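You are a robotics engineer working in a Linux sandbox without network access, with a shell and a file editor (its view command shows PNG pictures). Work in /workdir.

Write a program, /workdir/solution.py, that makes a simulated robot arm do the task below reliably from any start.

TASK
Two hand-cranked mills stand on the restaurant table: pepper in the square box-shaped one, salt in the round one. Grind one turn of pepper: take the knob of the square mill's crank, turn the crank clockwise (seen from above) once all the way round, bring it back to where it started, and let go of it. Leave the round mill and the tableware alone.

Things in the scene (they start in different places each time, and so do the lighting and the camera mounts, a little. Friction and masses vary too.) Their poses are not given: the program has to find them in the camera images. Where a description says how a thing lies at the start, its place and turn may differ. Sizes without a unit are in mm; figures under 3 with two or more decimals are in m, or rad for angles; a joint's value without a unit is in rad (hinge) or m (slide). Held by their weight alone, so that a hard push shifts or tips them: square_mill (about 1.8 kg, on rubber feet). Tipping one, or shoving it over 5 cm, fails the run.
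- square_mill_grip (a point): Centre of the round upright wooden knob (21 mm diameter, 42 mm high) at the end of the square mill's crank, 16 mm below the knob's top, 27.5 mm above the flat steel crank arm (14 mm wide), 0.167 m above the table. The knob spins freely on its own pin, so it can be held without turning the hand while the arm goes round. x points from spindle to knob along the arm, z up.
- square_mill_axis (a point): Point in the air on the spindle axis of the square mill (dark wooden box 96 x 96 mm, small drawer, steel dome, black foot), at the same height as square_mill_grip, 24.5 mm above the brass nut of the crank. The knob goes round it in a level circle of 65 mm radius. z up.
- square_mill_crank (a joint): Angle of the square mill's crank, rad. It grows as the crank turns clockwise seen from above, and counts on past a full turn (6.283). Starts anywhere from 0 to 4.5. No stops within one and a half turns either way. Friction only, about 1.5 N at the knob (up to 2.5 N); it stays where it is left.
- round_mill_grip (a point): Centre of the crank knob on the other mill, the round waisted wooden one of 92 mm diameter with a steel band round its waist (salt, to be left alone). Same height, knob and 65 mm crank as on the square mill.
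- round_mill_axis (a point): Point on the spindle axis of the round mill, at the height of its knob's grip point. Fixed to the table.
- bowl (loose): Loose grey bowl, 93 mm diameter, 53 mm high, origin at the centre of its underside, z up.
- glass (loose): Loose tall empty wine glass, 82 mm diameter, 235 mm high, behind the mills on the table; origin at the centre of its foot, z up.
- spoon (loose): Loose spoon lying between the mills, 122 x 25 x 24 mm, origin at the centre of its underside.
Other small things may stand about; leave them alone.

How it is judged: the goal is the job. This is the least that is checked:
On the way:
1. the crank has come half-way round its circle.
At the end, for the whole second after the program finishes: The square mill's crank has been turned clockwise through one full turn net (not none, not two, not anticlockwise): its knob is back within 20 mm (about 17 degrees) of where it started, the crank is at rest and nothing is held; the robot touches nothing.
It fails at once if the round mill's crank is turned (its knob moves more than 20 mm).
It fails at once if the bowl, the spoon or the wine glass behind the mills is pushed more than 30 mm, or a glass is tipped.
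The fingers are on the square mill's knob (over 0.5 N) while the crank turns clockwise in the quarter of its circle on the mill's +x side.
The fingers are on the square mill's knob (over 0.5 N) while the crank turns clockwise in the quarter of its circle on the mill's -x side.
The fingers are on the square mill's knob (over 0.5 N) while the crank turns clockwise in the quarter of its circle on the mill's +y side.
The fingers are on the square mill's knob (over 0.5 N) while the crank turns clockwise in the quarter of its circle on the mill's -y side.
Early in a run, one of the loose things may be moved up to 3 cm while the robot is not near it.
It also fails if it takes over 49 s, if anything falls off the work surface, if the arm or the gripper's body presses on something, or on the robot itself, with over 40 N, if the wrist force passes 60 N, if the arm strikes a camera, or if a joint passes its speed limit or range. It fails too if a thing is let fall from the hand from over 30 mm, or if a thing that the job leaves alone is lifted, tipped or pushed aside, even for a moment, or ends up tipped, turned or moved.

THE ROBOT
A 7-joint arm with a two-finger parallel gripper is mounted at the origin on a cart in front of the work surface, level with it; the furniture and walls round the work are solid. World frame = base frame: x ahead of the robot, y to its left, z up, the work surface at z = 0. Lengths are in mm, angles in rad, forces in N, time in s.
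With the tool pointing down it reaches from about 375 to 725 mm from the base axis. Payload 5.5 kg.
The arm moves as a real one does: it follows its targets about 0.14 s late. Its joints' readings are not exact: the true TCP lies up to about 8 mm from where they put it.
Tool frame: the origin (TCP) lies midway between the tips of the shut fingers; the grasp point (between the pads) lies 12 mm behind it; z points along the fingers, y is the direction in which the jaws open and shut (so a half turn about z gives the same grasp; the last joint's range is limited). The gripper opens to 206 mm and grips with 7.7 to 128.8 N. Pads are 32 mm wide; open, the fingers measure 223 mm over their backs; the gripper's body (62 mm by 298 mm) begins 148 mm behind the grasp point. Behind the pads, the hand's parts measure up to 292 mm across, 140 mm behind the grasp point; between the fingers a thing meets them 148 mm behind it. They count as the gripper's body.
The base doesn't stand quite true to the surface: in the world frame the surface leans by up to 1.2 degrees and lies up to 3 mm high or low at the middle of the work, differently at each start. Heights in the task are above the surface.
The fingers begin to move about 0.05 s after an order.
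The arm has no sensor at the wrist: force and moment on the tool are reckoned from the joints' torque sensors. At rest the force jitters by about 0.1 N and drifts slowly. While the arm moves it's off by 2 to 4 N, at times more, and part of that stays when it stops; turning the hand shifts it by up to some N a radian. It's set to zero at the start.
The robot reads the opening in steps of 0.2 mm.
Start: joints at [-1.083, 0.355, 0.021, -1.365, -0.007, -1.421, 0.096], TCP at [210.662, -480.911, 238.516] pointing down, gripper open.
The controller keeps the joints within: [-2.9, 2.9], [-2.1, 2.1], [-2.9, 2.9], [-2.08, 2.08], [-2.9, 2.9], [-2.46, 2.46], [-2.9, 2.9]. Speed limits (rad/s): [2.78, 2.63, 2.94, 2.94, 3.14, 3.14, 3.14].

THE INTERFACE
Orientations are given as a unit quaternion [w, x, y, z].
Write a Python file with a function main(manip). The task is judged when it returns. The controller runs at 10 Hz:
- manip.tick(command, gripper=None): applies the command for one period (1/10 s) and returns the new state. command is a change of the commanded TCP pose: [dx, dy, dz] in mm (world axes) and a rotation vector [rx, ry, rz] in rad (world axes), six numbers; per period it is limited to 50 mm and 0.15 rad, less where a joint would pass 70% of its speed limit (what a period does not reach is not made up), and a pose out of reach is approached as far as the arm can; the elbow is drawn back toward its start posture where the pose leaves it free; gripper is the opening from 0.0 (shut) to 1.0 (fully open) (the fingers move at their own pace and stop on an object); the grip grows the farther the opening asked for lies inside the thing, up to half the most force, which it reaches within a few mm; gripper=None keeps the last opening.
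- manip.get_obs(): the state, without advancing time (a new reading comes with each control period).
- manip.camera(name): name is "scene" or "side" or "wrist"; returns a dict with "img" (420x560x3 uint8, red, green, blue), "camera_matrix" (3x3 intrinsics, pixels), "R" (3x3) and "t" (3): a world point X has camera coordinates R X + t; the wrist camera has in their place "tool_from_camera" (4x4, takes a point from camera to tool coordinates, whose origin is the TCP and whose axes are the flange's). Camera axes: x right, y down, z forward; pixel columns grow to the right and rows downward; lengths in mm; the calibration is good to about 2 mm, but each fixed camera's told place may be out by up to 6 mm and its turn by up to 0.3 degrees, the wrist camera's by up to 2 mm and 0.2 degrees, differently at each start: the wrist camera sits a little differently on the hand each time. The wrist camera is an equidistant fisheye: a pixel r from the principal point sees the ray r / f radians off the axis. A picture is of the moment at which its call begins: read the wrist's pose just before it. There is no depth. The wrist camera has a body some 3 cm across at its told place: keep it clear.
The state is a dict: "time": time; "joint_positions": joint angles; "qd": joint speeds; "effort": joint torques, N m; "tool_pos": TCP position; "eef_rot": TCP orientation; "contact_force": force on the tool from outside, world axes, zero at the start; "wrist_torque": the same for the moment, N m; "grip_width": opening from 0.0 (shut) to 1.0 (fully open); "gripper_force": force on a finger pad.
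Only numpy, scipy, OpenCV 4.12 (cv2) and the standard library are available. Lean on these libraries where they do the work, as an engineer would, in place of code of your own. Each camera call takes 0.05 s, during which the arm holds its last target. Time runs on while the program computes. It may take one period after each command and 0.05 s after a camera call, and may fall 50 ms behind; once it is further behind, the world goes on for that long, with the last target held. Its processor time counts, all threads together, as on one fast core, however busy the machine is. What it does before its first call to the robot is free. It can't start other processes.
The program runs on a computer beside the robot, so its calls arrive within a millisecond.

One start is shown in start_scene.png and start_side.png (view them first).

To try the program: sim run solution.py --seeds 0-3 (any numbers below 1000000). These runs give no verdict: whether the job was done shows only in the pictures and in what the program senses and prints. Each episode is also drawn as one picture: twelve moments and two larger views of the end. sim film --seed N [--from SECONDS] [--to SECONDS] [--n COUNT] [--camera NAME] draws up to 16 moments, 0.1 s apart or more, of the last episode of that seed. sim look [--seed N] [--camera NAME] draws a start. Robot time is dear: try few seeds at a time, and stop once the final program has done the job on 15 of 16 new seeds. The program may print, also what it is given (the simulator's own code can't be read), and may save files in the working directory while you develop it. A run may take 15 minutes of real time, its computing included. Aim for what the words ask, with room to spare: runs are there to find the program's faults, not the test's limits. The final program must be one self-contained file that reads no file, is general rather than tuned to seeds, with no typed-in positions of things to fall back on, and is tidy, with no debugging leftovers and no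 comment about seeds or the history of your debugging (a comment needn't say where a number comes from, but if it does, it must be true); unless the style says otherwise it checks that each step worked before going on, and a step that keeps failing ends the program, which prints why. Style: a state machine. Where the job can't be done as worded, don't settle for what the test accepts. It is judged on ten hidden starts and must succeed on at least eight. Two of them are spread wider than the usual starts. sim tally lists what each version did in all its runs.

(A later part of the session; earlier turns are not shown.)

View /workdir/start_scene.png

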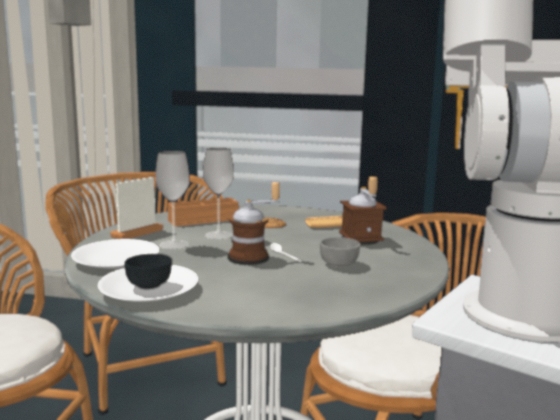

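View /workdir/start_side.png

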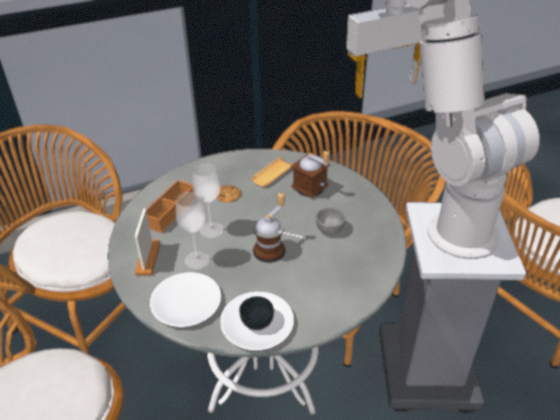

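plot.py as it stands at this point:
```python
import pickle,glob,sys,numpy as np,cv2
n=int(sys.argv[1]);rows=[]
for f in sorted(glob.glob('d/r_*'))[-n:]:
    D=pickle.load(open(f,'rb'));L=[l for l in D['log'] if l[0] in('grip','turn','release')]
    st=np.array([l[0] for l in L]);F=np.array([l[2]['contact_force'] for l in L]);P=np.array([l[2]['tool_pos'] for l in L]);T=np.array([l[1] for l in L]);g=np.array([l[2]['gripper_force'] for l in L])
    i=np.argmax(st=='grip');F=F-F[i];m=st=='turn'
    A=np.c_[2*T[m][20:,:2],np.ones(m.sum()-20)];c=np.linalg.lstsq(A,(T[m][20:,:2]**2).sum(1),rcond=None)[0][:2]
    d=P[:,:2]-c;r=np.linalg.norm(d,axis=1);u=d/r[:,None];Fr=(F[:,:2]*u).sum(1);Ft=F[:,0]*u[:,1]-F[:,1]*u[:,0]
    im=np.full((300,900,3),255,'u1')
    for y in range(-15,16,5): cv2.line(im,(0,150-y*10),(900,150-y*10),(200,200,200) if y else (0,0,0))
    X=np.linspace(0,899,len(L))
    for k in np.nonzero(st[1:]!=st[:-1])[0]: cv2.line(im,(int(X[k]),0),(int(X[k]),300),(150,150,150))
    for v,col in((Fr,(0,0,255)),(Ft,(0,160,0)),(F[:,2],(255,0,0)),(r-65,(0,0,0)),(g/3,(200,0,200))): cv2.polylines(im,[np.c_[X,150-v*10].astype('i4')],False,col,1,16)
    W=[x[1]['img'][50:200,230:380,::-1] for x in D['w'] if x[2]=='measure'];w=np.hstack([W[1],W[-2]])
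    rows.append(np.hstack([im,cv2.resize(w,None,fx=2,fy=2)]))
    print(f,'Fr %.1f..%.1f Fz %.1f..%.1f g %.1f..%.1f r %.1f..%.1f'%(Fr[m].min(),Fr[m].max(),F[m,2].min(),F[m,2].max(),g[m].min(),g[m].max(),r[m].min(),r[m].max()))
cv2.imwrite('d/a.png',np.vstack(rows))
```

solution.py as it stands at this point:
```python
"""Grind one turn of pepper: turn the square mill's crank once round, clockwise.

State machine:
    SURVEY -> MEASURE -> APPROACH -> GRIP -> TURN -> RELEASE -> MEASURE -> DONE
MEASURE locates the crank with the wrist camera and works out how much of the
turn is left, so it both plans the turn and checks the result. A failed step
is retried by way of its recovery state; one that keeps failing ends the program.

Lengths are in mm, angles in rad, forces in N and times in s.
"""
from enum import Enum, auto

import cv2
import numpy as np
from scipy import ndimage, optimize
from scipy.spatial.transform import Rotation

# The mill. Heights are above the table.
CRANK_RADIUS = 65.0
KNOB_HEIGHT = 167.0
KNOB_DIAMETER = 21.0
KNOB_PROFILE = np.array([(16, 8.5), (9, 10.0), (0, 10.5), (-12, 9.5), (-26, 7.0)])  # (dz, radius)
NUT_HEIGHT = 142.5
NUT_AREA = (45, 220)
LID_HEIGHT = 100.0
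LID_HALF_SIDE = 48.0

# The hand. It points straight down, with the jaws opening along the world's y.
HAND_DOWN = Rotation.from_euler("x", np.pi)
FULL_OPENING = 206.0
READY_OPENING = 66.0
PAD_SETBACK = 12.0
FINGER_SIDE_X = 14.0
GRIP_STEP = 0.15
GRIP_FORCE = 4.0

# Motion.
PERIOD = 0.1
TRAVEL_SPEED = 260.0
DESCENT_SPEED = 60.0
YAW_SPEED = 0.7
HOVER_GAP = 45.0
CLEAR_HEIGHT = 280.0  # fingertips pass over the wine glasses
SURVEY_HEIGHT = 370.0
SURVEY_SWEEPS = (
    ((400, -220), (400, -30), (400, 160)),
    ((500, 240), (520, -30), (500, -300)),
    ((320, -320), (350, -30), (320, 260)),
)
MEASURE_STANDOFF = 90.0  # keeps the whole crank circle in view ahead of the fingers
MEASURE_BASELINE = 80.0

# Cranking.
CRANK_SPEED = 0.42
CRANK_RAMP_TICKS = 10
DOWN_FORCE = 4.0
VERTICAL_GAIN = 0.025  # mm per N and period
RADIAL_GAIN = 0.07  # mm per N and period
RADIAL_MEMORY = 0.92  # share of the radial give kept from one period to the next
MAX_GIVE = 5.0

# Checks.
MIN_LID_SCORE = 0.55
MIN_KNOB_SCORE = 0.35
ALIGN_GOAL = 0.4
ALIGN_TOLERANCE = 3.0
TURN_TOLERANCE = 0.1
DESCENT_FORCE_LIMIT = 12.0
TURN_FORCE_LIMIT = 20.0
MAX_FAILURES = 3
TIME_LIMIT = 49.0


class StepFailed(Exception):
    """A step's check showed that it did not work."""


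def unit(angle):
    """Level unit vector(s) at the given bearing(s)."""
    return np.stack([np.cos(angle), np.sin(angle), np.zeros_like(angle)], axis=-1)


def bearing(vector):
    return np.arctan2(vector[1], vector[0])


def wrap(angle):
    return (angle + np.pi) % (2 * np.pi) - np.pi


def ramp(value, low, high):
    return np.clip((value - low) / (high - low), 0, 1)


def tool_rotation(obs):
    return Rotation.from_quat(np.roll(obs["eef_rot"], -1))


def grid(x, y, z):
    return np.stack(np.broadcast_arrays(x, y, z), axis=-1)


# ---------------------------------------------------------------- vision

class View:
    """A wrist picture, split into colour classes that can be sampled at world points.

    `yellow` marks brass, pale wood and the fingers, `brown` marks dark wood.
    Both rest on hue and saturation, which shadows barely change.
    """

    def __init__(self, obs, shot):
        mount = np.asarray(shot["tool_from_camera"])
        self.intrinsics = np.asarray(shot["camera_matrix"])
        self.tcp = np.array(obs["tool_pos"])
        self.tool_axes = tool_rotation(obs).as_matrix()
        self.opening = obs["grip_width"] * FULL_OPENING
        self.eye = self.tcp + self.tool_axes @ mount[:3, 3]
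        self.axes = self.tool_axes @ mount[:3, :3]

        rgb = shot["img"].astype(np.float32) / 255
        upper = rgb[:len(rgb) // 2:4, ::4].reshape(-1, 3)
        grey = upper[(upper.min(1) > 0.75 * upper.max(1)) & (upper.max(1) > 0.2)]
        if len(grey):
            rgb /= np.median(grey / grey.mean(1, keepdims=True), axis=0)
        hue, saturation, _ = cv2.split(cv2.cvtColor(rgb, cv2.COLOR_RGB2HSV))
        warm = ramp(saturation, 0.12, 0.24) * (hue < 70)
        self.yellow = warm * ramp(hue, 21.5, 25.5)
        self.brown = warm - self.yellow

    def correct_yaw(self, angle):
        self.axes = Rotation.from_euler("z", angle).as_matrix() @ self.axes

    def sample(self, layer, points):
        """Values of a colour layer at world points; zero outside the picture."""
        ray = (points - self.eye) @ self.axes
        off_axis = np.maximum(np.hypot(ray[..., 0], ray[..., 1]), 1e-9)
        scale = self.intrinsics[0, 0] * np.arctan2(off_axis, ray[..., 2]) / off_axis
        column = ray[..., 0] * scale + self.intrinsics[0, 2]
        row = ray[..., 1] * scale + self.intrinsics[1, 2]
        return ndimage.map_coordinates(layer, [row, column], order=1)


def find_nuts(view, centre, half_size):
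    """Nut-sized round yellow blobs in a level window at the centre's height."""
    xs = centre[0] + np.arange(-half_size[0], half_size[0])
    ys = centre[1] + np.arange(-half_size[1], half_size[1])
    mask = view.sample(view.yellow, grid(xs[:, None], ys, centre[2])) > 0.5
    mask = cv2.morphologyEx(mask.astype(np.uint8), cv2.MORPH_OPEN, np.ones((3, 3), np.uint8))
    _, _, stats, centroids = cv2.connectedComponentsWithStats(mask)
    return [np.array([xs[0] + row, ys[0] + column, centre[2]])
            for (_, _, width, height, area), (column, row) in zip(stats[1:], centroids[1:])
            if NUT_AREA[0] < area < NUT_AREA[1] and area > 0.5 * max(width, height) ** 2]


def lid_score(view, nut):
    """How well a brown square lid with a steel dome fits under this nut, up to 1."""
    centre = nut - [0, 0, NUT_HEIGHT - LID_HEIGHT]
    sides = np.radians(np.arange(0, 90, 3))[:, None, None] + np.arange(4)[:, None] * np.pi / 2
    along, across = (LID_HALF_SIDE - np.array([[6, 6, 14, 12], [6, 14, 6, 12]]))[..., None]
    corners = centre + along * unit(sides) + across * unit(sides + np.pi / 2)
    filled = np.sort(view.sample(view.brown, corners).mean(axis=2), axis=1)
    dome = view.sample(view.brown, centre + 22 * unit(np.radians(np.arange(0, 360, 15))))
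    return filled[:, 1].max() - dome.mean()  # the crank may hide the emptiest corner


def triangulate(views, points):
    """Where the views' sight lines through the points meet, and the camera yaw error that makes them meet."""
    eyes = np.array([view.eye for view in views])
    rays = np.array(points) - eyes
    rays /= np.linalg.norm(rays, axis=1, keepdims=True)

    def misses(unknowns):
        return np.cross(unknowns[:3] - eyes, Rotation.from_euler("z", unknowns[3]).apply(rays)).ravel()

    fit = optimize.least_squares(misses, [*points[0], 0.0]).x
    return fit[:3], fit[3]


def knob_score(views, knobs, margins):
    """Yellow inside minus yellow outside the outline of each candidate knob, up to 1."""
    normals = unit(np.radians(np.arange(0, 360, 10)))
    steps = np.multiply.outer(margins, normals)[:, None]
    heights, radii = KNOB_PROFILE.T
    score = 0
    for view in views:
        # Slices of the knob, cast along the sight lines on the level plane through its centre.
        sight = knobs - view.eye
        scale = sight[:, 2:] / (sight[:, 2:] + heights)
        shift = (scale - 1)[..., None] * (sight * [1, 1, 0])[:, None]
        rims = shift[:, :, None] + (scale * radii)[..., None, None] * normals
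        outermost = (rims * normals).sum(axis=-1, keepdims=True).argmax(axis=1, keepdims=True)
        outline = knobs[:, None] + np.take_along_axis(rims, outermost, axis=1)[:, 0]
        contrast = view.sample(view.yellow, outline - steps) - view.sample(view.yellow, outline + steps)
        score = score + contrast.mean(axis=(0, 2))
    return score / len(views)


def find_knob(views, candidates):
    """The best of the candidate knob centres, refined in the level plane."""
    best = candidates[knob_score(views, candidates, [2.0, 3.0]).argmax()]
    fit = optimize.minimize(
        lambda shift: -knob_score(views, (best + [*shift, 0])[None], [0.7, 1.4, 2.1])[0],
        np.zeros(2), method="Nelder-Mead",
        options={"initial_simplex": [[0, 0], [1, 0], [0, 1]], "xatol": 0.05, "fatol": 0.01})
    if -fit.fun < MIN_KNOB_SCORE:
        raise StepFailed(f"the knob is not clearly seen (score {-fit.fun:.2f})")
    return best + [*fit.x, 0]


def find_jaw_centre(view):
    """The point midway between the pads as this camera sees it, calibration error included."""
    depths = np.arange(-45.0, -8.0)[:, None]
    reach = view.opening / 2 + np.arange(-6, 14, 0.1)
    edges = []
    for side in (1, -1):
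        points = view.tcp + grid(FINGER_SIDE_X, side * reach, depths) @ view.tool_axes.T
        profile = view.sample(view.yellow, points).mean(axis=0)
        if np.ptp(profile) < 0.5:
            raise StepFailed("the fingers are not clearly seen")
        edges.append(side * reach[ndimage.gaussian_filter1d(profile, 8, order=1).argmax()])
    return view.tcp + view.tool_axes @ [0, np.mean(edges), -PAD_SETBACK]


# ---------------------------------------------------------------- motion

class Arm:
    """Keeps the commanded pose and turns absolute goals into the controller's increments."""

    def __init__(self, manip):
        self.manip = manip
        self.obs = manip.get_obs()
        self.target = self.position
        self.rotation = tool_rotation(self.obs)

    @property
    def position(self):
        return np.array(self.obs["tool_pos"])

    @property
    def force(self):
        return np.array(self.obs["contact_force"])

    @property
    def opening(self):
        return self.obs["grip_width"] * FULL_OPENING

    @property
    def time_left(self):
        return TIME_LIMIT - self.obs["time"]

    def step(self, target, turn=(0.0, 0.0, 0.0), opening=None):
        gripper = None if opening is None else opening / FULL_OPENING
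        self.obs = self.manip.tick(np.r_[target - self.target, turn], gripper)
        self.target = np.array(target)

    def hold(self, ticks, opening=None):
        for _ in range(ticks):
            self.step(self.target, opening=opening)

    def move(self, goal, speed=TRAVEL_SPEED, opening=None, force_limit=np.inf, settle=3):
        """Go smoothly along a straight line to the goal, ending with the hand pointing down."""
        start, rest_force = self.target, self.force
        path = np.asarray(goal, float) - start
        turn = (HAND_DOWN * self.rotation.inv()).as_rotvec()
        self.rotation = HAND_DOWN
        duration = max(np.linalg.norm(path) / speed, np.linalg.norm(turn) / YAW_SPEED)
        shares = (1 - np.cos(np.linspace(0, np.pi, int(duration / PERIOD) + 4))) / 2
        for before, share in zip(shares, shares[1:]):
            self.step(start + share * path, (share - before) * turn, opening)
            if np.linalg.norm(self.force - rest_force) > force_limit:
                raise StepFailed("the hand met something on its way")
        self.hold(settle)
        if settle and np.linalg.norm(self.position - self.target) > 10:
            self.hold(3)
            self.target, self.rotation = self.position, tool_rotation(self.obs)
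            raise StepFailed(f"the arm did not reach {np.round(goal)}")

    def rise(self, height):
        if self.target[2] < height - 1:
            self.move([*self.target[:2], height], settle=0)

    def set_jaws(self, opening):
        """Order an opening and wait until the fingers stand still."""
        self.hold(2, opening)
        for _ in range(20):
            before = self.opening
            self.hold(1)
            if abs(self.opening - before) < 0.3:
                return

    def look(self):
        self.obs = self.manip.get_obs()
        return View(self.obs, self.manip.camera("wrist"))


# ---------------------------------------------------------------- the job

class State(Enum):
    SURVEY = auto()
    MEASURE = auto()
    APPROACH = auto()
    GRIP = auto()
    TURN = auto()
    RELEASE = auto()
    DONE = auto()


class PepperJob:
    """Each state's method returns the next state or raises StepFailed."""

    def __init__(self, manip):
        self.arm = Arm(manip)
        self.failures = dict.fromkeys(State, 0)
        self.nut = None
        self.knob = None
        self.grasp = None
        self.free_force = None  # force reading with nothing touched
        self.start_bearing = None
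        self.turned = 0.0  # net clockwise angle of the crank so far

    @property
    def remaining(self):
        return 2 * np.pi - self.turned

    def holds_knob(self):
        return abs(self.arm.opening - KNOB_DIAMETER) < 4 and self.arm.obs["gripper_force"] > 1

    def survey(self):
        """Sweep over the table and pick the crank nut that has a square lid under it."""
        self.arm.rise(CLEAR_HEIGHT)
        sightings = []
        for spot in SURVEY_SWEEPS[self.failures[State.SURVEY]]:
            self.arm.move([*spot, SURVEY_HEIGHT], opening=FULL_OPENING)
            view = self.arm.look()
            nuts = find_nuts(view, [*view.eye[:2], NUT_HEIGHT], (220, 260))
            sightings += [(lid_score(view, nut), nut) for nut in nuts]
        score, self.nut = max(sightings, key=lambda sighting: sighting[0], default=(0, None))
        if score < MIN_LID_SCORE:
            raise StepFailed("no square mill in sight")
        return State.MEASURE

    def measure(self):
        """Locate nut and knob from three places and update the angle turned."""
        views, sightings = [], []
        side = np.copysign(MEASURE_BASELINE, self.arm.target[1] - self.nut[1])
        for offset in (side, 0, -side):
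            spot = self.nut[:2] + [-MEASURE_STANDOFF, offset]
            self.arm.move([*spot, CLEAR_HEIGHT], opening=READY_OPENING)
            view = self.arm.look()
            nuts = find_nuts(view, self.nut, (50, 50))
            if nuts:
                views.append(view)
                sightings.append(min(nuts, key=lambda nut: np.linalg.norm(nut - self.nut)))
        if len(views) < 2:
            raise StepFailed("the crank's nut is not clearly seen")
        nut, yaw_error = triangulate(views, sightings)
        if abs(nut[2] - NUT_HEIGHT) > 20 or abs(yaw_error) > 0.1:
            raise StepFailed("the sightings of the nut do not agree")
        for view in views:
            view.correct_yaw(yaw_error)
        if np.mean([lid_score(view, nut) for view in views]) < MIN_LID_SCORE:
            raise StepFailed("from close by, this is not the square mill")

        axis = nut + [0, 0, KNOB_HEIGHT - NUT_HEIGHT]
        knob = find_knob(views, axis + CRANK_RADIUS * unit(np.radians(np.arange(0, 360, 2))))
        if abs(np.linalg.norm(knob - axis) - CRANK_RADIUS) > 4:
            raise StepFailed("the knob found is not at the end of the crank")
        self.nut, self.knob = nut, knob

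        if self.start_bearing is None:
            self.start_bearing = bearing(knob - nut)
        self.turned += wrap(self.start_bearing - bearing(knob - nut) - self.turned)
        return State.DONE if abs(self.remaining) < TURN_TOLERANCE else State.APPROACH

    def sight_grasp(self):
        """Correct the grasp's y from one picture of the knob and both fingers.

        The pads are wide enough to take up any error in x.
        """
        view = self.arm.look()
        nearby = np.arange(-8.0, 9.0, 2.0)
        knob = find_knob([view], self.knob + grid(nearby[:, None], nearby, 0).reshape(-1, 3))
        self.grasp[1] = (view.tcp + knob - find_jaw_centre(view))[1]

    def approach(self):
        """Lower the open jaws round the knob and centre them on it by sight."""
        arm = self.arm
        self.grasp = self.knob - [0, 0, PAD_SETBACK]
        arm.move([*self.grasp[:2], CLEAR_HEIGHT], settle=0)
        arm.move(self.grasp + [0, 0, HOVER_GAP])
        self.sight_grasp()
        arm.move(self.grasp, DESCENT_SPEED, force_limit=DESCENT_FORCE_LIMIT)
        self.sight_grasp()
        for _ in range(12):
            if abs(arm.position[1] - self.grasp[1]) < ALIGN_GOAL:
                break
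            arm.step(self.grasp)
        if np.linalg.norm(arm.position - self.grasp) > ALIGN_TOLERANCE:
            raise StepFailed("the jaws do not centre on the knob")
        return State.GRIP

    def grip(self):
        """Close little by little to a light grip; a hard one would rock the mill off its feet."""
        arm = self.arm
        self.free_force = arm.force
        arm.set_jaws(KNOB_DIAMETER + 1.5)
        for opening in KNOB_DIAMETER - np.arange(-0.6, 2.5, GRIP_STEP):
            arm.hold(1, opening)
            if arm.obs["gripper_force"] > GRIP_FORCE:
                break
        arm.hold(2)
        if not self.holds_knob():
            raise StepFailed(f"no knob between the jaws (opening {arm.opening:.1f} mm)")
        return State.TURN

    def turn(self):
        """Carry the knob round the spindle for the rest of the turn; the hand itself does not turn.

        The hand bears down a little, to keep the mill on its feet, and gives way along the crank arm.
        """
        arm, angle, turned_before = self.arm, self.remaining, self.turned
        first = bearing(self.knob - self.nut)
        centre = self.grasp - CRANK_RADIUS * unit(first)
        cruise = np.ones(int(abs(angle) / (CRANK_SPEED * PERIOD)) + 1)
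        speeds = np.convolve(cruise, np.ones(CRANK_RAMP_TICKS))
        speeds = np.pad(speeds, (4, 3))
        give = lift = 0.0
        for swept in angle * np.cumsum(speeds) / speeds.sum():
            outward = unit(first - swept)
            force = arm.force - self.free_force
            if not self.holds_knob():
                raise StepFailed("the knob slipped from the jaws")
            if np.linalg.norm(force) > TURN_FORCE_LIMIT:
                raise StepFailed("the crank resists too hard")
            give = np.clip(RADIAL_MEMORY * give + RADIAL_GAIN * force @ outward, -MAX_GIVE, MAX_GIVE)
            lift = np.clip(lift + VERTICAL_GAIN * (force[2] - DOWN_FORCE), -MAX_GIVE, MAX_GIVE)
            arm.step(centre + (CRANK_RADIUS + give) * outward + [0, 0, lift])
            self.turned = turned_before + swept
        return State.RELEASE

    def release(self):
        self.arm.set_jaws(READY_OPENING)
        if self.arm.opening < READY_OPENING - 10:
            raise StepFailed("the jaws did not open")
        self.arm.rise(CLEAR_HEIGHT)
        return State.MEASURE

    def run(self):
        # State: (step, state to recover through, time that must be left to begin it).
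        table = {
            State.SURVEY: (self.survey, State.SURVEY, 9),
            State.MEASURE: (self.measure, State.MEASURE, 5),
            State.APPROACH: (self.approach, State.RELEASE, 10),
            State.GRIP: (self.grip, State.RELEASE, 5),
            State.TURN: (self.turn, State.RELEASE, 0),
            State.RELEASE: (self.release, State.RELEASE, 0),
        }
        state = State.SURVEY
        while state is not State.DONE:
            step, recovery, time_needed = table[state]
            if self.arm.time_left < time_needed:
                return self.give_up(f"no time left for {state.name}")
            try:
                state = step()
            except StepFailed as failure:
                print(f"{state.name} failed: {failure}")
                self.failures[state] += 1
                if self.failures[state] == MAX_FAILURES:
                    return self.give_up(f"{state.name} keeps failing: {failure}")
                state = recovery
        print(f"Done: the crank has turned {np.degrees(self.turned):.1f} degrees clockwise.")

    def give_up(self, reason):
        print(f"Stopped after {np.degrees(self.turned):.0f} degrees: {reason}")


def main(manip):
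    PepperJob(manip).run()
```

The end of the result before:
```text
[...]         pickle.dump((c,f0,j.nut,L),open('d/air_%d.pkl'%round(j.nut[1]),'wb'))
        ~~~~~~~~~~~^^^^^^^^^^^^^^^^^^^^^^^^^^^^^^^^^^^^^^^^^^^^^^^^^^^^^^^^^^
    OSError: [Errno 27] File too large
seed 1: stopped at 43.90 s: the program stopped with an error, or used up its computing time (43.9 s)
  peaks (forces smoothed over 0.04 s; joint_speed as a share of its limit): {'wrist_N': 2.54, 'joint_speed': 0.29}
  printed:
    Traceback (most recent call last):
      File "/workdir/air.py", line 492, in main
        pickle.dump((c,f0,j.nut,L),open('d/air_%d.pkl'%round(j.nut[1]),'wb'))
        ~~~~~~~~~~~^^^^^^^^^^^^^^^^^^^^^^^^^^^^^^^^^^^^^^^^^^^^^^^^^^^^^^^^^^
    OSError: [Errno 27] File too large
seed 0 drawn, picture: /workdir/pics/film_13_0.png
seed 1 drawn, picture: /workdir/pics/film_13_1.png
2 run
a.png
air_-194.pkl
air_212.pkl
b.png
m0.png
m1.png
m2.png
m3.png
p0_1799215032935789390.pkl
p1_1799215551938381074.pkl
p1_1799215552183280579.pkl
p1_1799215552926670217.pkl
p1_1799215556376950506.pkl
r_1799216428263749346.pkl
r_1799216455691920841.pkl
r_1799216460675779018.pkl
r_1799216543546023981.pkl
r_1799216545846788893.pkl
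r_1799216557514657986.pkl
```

```bash
cd /workdir; rm d/air_*; python3 - <<'E'
s=open('solution.py').read()
s=s.replace('''def triangulate(''','''def lid_bearing(views, nut):
    """Direction of a side of the square lid, known up to a quarter turn."""
    centre = nut - [0, 0, NUT_HEIGHT - LID_HEIGHT]
    angles = np.radians(np.arange(0, 90, 0.5))
    sides = (angles[:, None] + np.arange(4) * np.pi / 2)[..., None, None]
    edges = centre + LID_HALF_SIDE * unit(sides) + np.arange(-42, 43, 4)[:, None] * unit(sides + np.pi / 2)
    steps = np.arange(1, 5)[:, None, None] * unit(sides)
    contrast = sum(view.sample(view.brown, edges - steps) - view.sample(view.brown, edges + steps)
                   for view in views)
    return angles[ndimage.gaussian_filter1d(contrast.mean(axis=(1, 2, 3)), 3, mode="wrap").argmax()]


def triangulate(''')
s=s.replace('''def wrap(angle):
    return (angle + np.pi) % (2 * np.pi) - np.pi''','''def wrap(angle, period=2 * np.pi):
    return (angle + period / 2) % period - period / 2''')
s=s.replace('''        if self.start_bearing is None:
            self.start_bearing = bearing(knob - nut)
        self.turned += wrap(self.start_bearing - bearing(knob - nut) - self.turned)
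''','''        # Only the crank's turn against the box grinds, so any twist of the box is taken off.
        crank, lid = bearing(knob - nut), lid_bearing(views, nut)
        if self.start_crank is None:
            self.start_crank, self.start_lid = crank, lid
        self.twist = wrap(self.start_lid - lid, np.pi / 2)
        self.turned += wrap(self.start_crank - crank - self.twist - self.turned)
''')
s=s.replace("        self.start_bearing = None\n","        self.start_crank = None\n        self.start_lid = None\n        self.twist = 0.0  # clockwise angle by which the box has turned on the table\n")
s=s.replace('''degrees clockwise.")''','''degrees clockwise; "
              f"the box twisted by {np.degrees(self.twist):.1f}.")''')
s=s.replace('''            give = np.clip(RADIAL_MEMORY * give + RADIAL_GAIN * force @ outward, -MAX_GIVE, MAX_GIVE)
            lift = np.clip(lift + VERTICAL_GAIN * (force[2] - DOWN_FORCE), -MAX_GIVE, MAX_GIVE)
            arm.step(centre + (CRANK_RADIUS + give) * outward + [0, 0, lift])
''','''            give = np.clip(RADIAL_MEMORY * give + RADIAL_GAIN * force @ outward, -MAX_GIVE, MAX_GIVE)
            centre += CENTRE_GAIN * (force @ outward) * outward
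            shortfall = DOWN_FORCE - force[2]
            sink = np.clip(sink + (SINK_GAIN if shortfall > 0 else RISE_GAIN) * shortfall, 0, MAX_SINK)
            arm.step(centre + (CRANK_RADIUS + give) * outward - [0, 0, sink])
''').replace("give = lift = 0.0","give = sink = 0.0")
s=s.replace("DOWN_FORCE = 4.0\nVERTICAL_GAIN = 0.025  # mm per N and period\n","DOWN_FORCE = 2.5\nSINK_GAIN = 0.06\nRISE_GAIN = 0.005\nMAX_SINK = 9.0\nCENTRE_GAIN = 0.02\n").replace("RADIAL_GAIN = 0.07  # mm per N and period","RADIAL_GAIN = 0.06").replace("RADIAL_MEMORY = 0.92","RADIAL_MEMORY = 0.8").replace("# Cranking.","# Cranking. Gains are in mm per N and period.")
s=s.replace("GRIP_STEP = 0.15\nGRIP_FORCE = 4.0","GRIP_STEP = 0.1\nGRIP_FORCE = 3.2\nGRIP_GAIN = 0.02  # mm per N and period")
s=s.replace('''            if arm.obs["gripper_force"] > GRIP_FORCE:
                break
        arm.hold(2)
''','''            if arm.obs["gripper_force"] > GRIP_FORCE / 2:
                break
        for _ in range(3):
            arm.step_gripping(arm.target)
''').replace("arm.step(centre + (CRANK","arm.step_gripping(centre + (CRANK")
s=s.replace('''        gripper = None if opening is None else opening / FULL_OPENING
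        self.obs = self.manip.tick(np.r_[target - self.target, turn], gripper)
        self.target = np.array(target)
''','''        if opening is not None:
            self.jaw_target = opening
        self.obs = self.manip.tick(np.r_[target - self.target, turn], self.jaw_target / FULL_OPENING)
        self.target = np.array(target)

    def step_gripping(self, target):
        """Step to the target while trimming the jaws toward the light grip force."""
        excess = np.clip(self.obs["gripper_force"] - GRIP_FORCE, -GRIP_FORCE, GRIP_FORCE)
        self.step(target, opening=self.jaw_target + GRIP_GAIN * excess)
''').replace("        self.rotation = tool_rotation(self.obs)\n\n","        self.rotation = tool_rotation(self.obs)\n        self.jaw_target = FULL_OPENING\n\n",1)
s=s.replace('self.arm.obs["gripper_force"] > 1','self.arm.obs["gripper_force"] > 0.5')
open('solution.py','w').write(s)
t=open('tail.txt').read()
t=t.replace("'nut',j.nut,","'nut',j.nut,'twist %.1f turned %.1f'%(np.degrees(j.twist),np.degrees(j.turned)),")
open('tail.txt','w').write(t)
E
cat solution.py tail.txt > dev.py; sim run dev.py --seeds 0-2; python3 plot.py 3
```

View /workdir/d/a.png

```text
seed 0: ran (35.85 s)
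  peaks (forces smoothed over 0.04 s; joint_speed as a share of its limit): {'wrist_N': 7.83, 'joint_speed': 0.29}
  printed:
      0.00  -0.01  0.95  0.00  0.94  -0.01
      knob [424.8 275.9 171.9] [0.88, 0.92, 0.87]
    measure t 9.3 nut [429.5 212.1 147.4] twist 0.0 turned 0.0 r 64.0 b 94.2
      knob [426.1 276.3 171.9] [0.84]
      knob [426.6 275.7 171.9] [0.88]
    grip t 13.8 w 21.0 f 3.0
      knob [423.2 275.7 171. ] [0.88, 0.93, 0.88]
    measure t 34.5 nut [429.1 211.7 146.5] twist 0.5 turned 358.3 r 64.3 b 95.3
    Done: the crank has turned 358.3 degrees clockwise; the box twisted by 0.5.
    d/r_1799218208148132158.pkl
seed 1: ran (37.85 s)
  peaks (forces smoothed over 0.04 s; joint_speed as a share of its limit): {'wrist_N': 7.67, 'joint_speed': 0.29}
  printed:
      1.00  1.00  0.00  0.00
      knob [ 521.1 -190.7  164. ] [0.86, 0.87, 0.86]
    measure t 10.1 nut [ 455.9 -194.1  139.5] twist 0.0 turned 0.0 r 65.3 b 3.0
      knob [ 520.3 -191.6  164. ] [0.86]
      knob [ 520.4 -191.9  164. ] [0.87]
    grip t 15.4 w 21.0 f 3.1
      knob [ 521.7 -191.2  164.5] [0.86, 0.87, 0.85]
    measure t 36.5 nut [ 456.5 -194.8  140. ] twist 2.5 turned 357.3 r 65.3 b 3.2
    Done: the crank has turned 357.3 degrees clockwise; the box twisted by 2.5.
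    d/r_1799218207659921915.pkl
seed 2: ran (36.05 s)
  peaks (forces smoothed over 0.04 s; joint_speed as a share of its limit): {'wrist_N': 7.47, 'joint_speed': 0.29}
  printed:
      0.00  0.00  1.00  1.00
      knob [487.  161.5 165.9] [0.89, 0.94, 0.92]
    measure t 9.3 nut [540.  124.8 141.4] twist 0.0 turned 0.0 r 64.4 b 145.3
      knob [487.6 162.2 165.9] [0.93]
      knob [487.9 161.6 165.9] [0.96]
    grip t 14.0 w 21.0 f 3.1
      knob [487.7 158.4 166.7] [0.83, 0.94, 0.91]
    measure t 34.7 nut [540.3 121.4 142.2] twist 6.0 turned 354.4 r 64.3 b 144.8
    Done: the crank has turned 354.4 degrees clockwise; the box twisted by 6.0.
    d/r_1799218209589855910.pkl
seed 0 drawn, picture: /workdir/pics/film_16_0.png
seed 1 drawn, picture: /workdir/pics/film_16_1.png
seed 2 drawn, picture: /workdir/pics/film_16_2.png
3 run
d/r_1799218207659921915.pkl Fr -3.8..4.6 Fz -6.6..8.0 g 1.4..3.6 r 64.2..68.7
d/r_1799218208148132158.pkl Fr -4.5..5.8 Fz -5.6..8.2 g 2.1..4.3 r 64.1..67.0
d/r_1799218209589855910.pkl Fr -3.8..6.0 Fz -7.5..7.5 g 2.3..3.8 r 64.0..68.2
```

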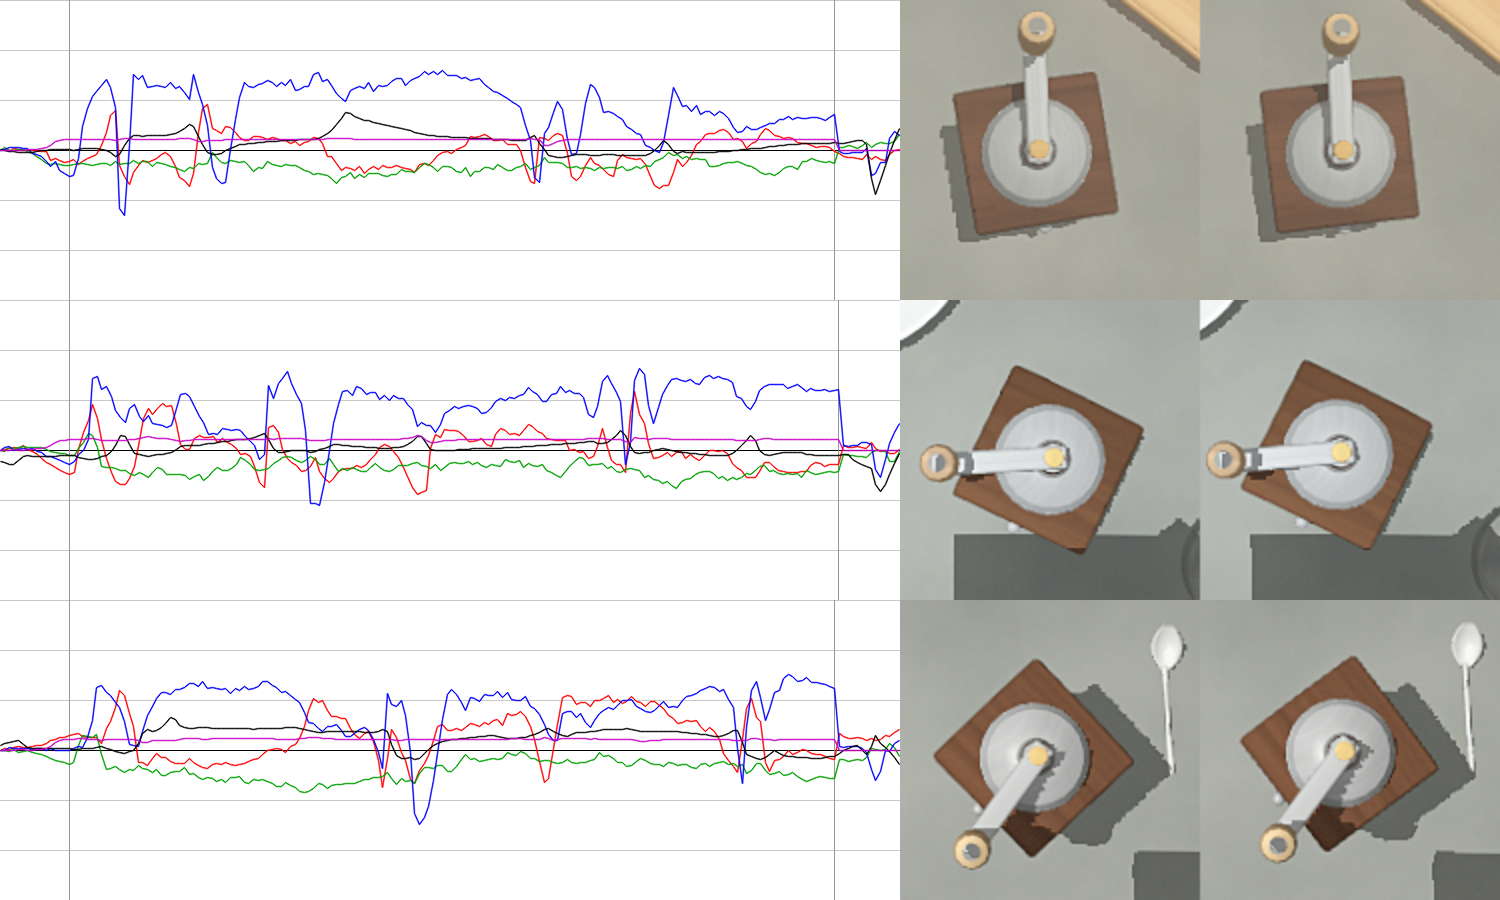

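```bash
cd /workdir; python3 - <<'E'
s=open('solution.py').read()
def rep(a,b):
    global s
    assert s.count(a)==1,a
    s=s.replace(a,b)
rep("CLEAR_HEIGHT = 280.0","CLEAR_HEIGHT = 265.0")
rep("MIN_LID_SCORE = 0.55\n","MIN_LID_SCORE = 0.55\nSURE_LID_SCORE = 0.85\n")
rep("TIME_LIMIT = 49.0","MAX_LOOSE_TICKS = 3\nDEADLINE = 47.5  # short of the 49 s allowed")
rep("TIME_LIMIT - ","DEADLINE - ")
rep("CRANK_SPEED = 0.42\n","CRANK_SPEED = 0.42\nMAX_CRANK_SPEED = 1.0  # only when retries have left little time\n")
rep('''        sightings = []
        for spot in SURVEY''','''        best = 0.0
        for spot in SURVEY''')
rep('''            nuts = find_nuts(view, [*view.eye[:2], NUT_HEIGHT], (220, 260))
            sightings += [(lid_score(view, nut), nut) for nut in nuts]
        score, self.nut = max(sightings, key=lambda sighting: sighting[0], default=(0, None))
        if score < MIN_LID_SCORE:
''','''            for nut in find_nuts(view, [*view.eye[:2], NUT_HEIGHT], (220, 260)):
                score = lid_score(view, nut)
                if score > best:
                    best, self.nut = score, nut
            if best > SURE_LID_SCORE:
                break
        if best < MIN_LID_SCORE:
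''')
rep('''        for offset in (side, 0, -side):
            spot = self.nut[:2] + [-MEASURE_STANDOFF, offset]
''','''        for offset in (side, 0, -side):
            spot = self.nut[:2] + [-MEASURE_STANDOFFS[self.failures[State.MEASURE]], offset]
''')
rep("MEASURE_STANDOFF = 90.0  # keeps the whole crank circle in view ahead of the fingers","MEASURE_STANDOFFS = (90.0, 130.0, 70.0)  # one per try; the crank stays in view ahead of the fingers")
rep("SURVEY_SWEEPS = (\n","SURVEY_SWEEPS = (  # places to look from, one sweep per try\n")
rep("def step_gripping(self, target):","def step_gripping(self, target, grip_force):")
rep("toward the light grip force","toward the given grip force")
rep('''- GRIP_FORCE, -GRIP_FORCE, GRIP_FORCE)''','''- grip_force, -grip_force, grip_force)''')
rep("step_gripping(arm.target)","step_gripping(arm.target, self.grip_force)")
rep("[0, 0, sink])","[0, 0, sink], self.grip_force)")
rep("> GRIP_FORCE / 2","> self.grip_force / 2")
rep("        self.grasp = None\n","        self.grasp = None\n        self.grip_force = GRIP_FORCE\n")
rep('''        cruise = np.ones(int(abs(angle) / (CRANK_SPEED * PERIOD)) + 1)
        speeds = np.convolve(cruise, np.ones(CRANK_RAMP_TICKS))
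        speeds = np.pad(speeds, (4, 3))
        give = sink = 0.0
        for swept in angle * np.cumsum(speeds) / speeds.sum():
''','''        give = sink = 0.0
        loose_ticks = 0
        for swept in crank_schedule(angle, arm.time_left - RELEASE_TIME):
''')
rep('''            if not self.holds_knob():
                raise StepFailed("the knob slipped''','''            loose_ticks = 0 if self.holds_knob() else loose_ticks + 1
            if loose_ticks == MAX_LOOSE_TICKS:
                self.grip_force *= 2
                raise StepFailed("the knob slipped''')
rep('''class Arm:''','''def crank_schedule(angle, time_available):
    """Angle swept by each period: a pause, a ramp up, a steady speed, a ramp down and a pause."""
    spare_ticks = int(time_available / PERIOD) - CRANK_RAMP_TICKS - 2 * CRANK_PAUSE_TICKS
    ticks = min(int(abs(angle) / (CRANK_SPEED * PERIOD)) + 1, spare_ticks)
    if abs(angle) > ticks * PERIOD * MAX_CRANK_SPEED:
        raise StepFailed("too little time is left to finish the turn")
    speeds = np.pad(np.convolve(np.ones(ticks), np.ones(CRANK_RAMP_TICKS)), CRANK_PAUSE_TICKS)
    return angle * np.cumsum(speeds) / speeds.sum()


class Arm:''')
rep("CRANK_RAMP_TICKS = 10\n","CRANK_RAMP_TICKS = 10\nCRANK_PAUSE_TICKS = 4\nRELEASE_TIME = 2.0\n")
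rep("State.MEASURE, 5)","State.MEASURE, 4.5)")
rep("State.RELEASE, 10)","State.RELEASE, 9)")
rep("State.RELEASE, 5)","State.RELEASE, 5.5)")
open('solution.py','w').write(s)
p=open('plot.py').read()
p=p.replace("    print(f,","    print(f,'sink %.1f'%(T[m][0,2]-T[m][:,2].min()),D['ev'][1][2].round(),")
open('plot.py','w').write(p)
E
cat solution.py tail.txt > dev.py; sim run dev.py --seeds 3-7; python3 plot.py 5
```

View /workdir/d/a.png

```text
seed 3: ran (45.5 s)
  peaks (forces smoothed over 0.04 s; joint_speed as a share of its limit): {'wrist_N': 8.28, 'joint_speed': 0.33}
  printed:
      0.98
      knob [ 490.8 -125.2  159.8] [0.9, 0.89, 0.9]
    measure t 6.8 nut [439.1 -86.3 135.3] twist 0.0 turned 0.0 r 64.7 b -37.0
      knob [ 490.7 -125.9  159.8] [0.83]
      knob [ 490.6 -126.6  159.8] [0.88]
    grip t 11.7 w 20.8 f 3.2
      knob [ 489.5 -128.2  159.5] [0.94, 0.9, 0.91]
    measure t 32.7 nut [436.8 -90.8 135. ] twist 8.5 turned 349.9 r 64.6 b -35.4
      knob [ 489.  -129.5  159.5] [0.8]
      knob [ 488.9 -129.7  159.5] [0.86]
    grip t 37.6 w 20.8 f 3.4
      knob [ 482.1 -137.3  158.6] [0.91, 0.9, 0.9]
    measure t 44.1 nut [436.7 -90.8 134.1] twist 8.5 turned 360.2 r 65.0 b -45.7
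    Done: the crank has turned 360.2 degrees clockwise; the box twisted by 8.5.
    d/r_1799218294044420984.pkl
seed 4: ran (45.45 s)
  peaks (forces smoothed over 0.04 s; joint_speed as a share of its limit): {'wrist_N': 7.13, 'joint_speed': 0.29}
  printed:
      0.00  1.00  0.00
      knob [422.4 163.3 166.7] [0.91, 0.92, 0.91]
    measure t 8.3 nut [483.5 184.1 142.2] twist 0.0 turned 0.0 r 64.5 b -161.2
      knob [423.  163.6 166.7] [0.94]
      knob [423.2 163.1 166.7] [0.96]
    grip t 12.8 w 21.0 f 3.1
      knob [423.2 160.8 166.6] [0.9, 0.92, 0.9]
    measure t 33.5 nut [484.6 180.4 142.1] twist 7.0 turned 354.1 r 64.5 b -162.3
      knob [423.5 161.2 166.6] [0.95]
      knob [423.8 160.7 166.6] [0.97]
    grip t 38.1 w 21.0 f 3.0
      knob [422.  166.  167.7] [0.9, 0.92, 0.9]
    measure t 44.1 nut [484.5 180.4 143.2] twist 7.0 turned 358.8 r 64.2 b -167.0
    Done: the crank has turned 358.8 degrees clockwise; the box twisted by 7.0.
    d/r_1799218299985336818.pkl
seed 5: ran (33.65 s)
  peaks (forces smoothed over 0.04 s; joint_speed as a share of its limit): {'wrist_N': 7.52, 'joint_speed': 0.29}
  printed:
      0.95
      knob [ 443.2 -152.8  157.1] [0.9, 0.92, 0.8]
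    measure t 6.8 nut [ 423.6 -214.7  132.6] twist 0.0 turned 0.0 r 64.9 b 72.4
      knob [ 441.7 -153.3  157.1] [0.82]
      knob [ 441.3 -153.8  157.1] [0.85]
    grip t 11.4 w 21.0 f 2.9
      knob [ 442.1 -155.4  156.6] [0.81, 0.92, 0.87]
    measure t 32.3 nut [ 422.2 -217.2  132.1] twist 5.0 turned 355.3 r 64.9 b 72.1
    Done: the crank has turned 355.3 degrees clockwise; the box twisted by 5.0.
    d/r_1799218289926623731.pkl
seed 6: ran (46.85 s)
  peaks (forces smoothed over 0.04 s; joint_speed as a share of its limit): {'wrist_N': 7.89, 'joint_speed': 0.3}
  printed:
      0.00  0.86  0.00
      knob [577.6 144.  170.5] [0.81, 0.89, 0.79]
    measure t 8.4 nut [532.3 190.1 146. ] twist 0.0 turned 0.0 r 64.6 b -45.5
      knob [579.7 143.5 170.5] [0.88]
      knob [580.1 143.2 170.5] [0.91]
    grip t 13.2 w 21.0 f 3.0
      knob [579.3 145.2 170.6] [0.81, 0.88, 0.83]
    measure t 34.2 nut [532.4 189.4 146.1] twist 9.5 turned 348.3 r 64.4 b -43.3
      knob [581.5 144.6 170.6] [0.88]
      knob [581.6 144.1 170.6] [0.93]
    grip t 39.1 w 21.0 f 3.3
      knob [570.8 137.5 170. ] [0.82, 0.88, 0.87]
    measure t 45.5 nut [532.4 189.3 145.5] twist 9.5 turned 358.5 r 64.5 b -53.5
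    Done: the crank has turned 358.5 degrees clockwise; the box twisted by 9.5.
    d/r_1799218298994516093.pkl
seed 7: ran (44.3 s)
  peaks (forces smoothed over 0.04 s; joint_speed as a share of its limit): {'wrist_N': 7.93, 'joint_speed': 0.29}
  printed:
      0.99
      knob [ 421.2 -157.6  162.7] [0.86, 0.87, 0.79]
    measure t 6.8 nut [ 477.6 -125.   138.2] twist 0.0 turned 0.0 r 65.1 b -150.0
      knob [ 421.1 -157.2  162.7] [0.91]
      knob [ 421.1 -157.5  162.7] [0.94]
    grip t 11.3 w 21.0 f 3.2
      knob [ 422.8 -160.2  162.2] [0.86, 0.85, 0.83]
    measure t 32.0 nut [ 478.4 -126.2  137.7] twist 11.0 turned 347.6 r 65.1 b -148.6
      knob [ 422.6 -159.7  162.2] [0.91]
      knob [ 422.5 -160.1  162.2] [0.93]
    grip t 36.6 w 21.1 f 2.4
      knob [ 416.6 -147.6  162.9] [0.88, 0.89, 0.86]
    measure t 43.0 nut [ 477.6 -126.1  138.4] twist 12.5 turned 358.1 r 64.6 b -160.6
    Done: the crank has turned 358.1 degrees clockwise; the box twisted by 12.5.
    d/r_1799218347886258297.pkl
seed 3 drawn, picture: /workdir/pics/film_21_3.png
seed 4 drawn, picture: /workdir/pics/film_21_4.png
seed 5 drawn, picture: /workdir/pics/film_21_5.png
seed 6 drawn, picture: /workdir/pics/film_21_6.png
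seed 7 drawn, picture: /workdir/pics/film_21_7.png
5 run
d/r_1799218289926623731.pkl sink 5.3 [ 424. -215.  133.] Fr -4.1..5.9 Fz -7.7..5.6 g 2.0..4.4 r 63.4..68.3
d/r_1799218294044420984.pkl sink 7.1 [439. -86. 135.] Fr -3.7..7.0 Fz -7.6..6.4 g 2.4..3.7 r 63.6..67.0
d/r_1799218298994516093.pkl sink 5.6 [532. 190. 146.] Fr -4.5..6.8 Fz -6.8..7.6 g 1.6..3.9 r 63.5..66.7
d/r_1799218299985336818.pkl sink 4.8 [483. 184. 142.] Fr -4.2..4.1 Fz -5.7..7.3 g 3.0..3.5 r 63.5..69.5
d/r_1799218347886258297.pkl sink 5.0 [ 478. -125.  138.] Fr -3.9..5.4 Fz -6.8..6.8 g 2.3..4.2 r 63.8..67.8
```

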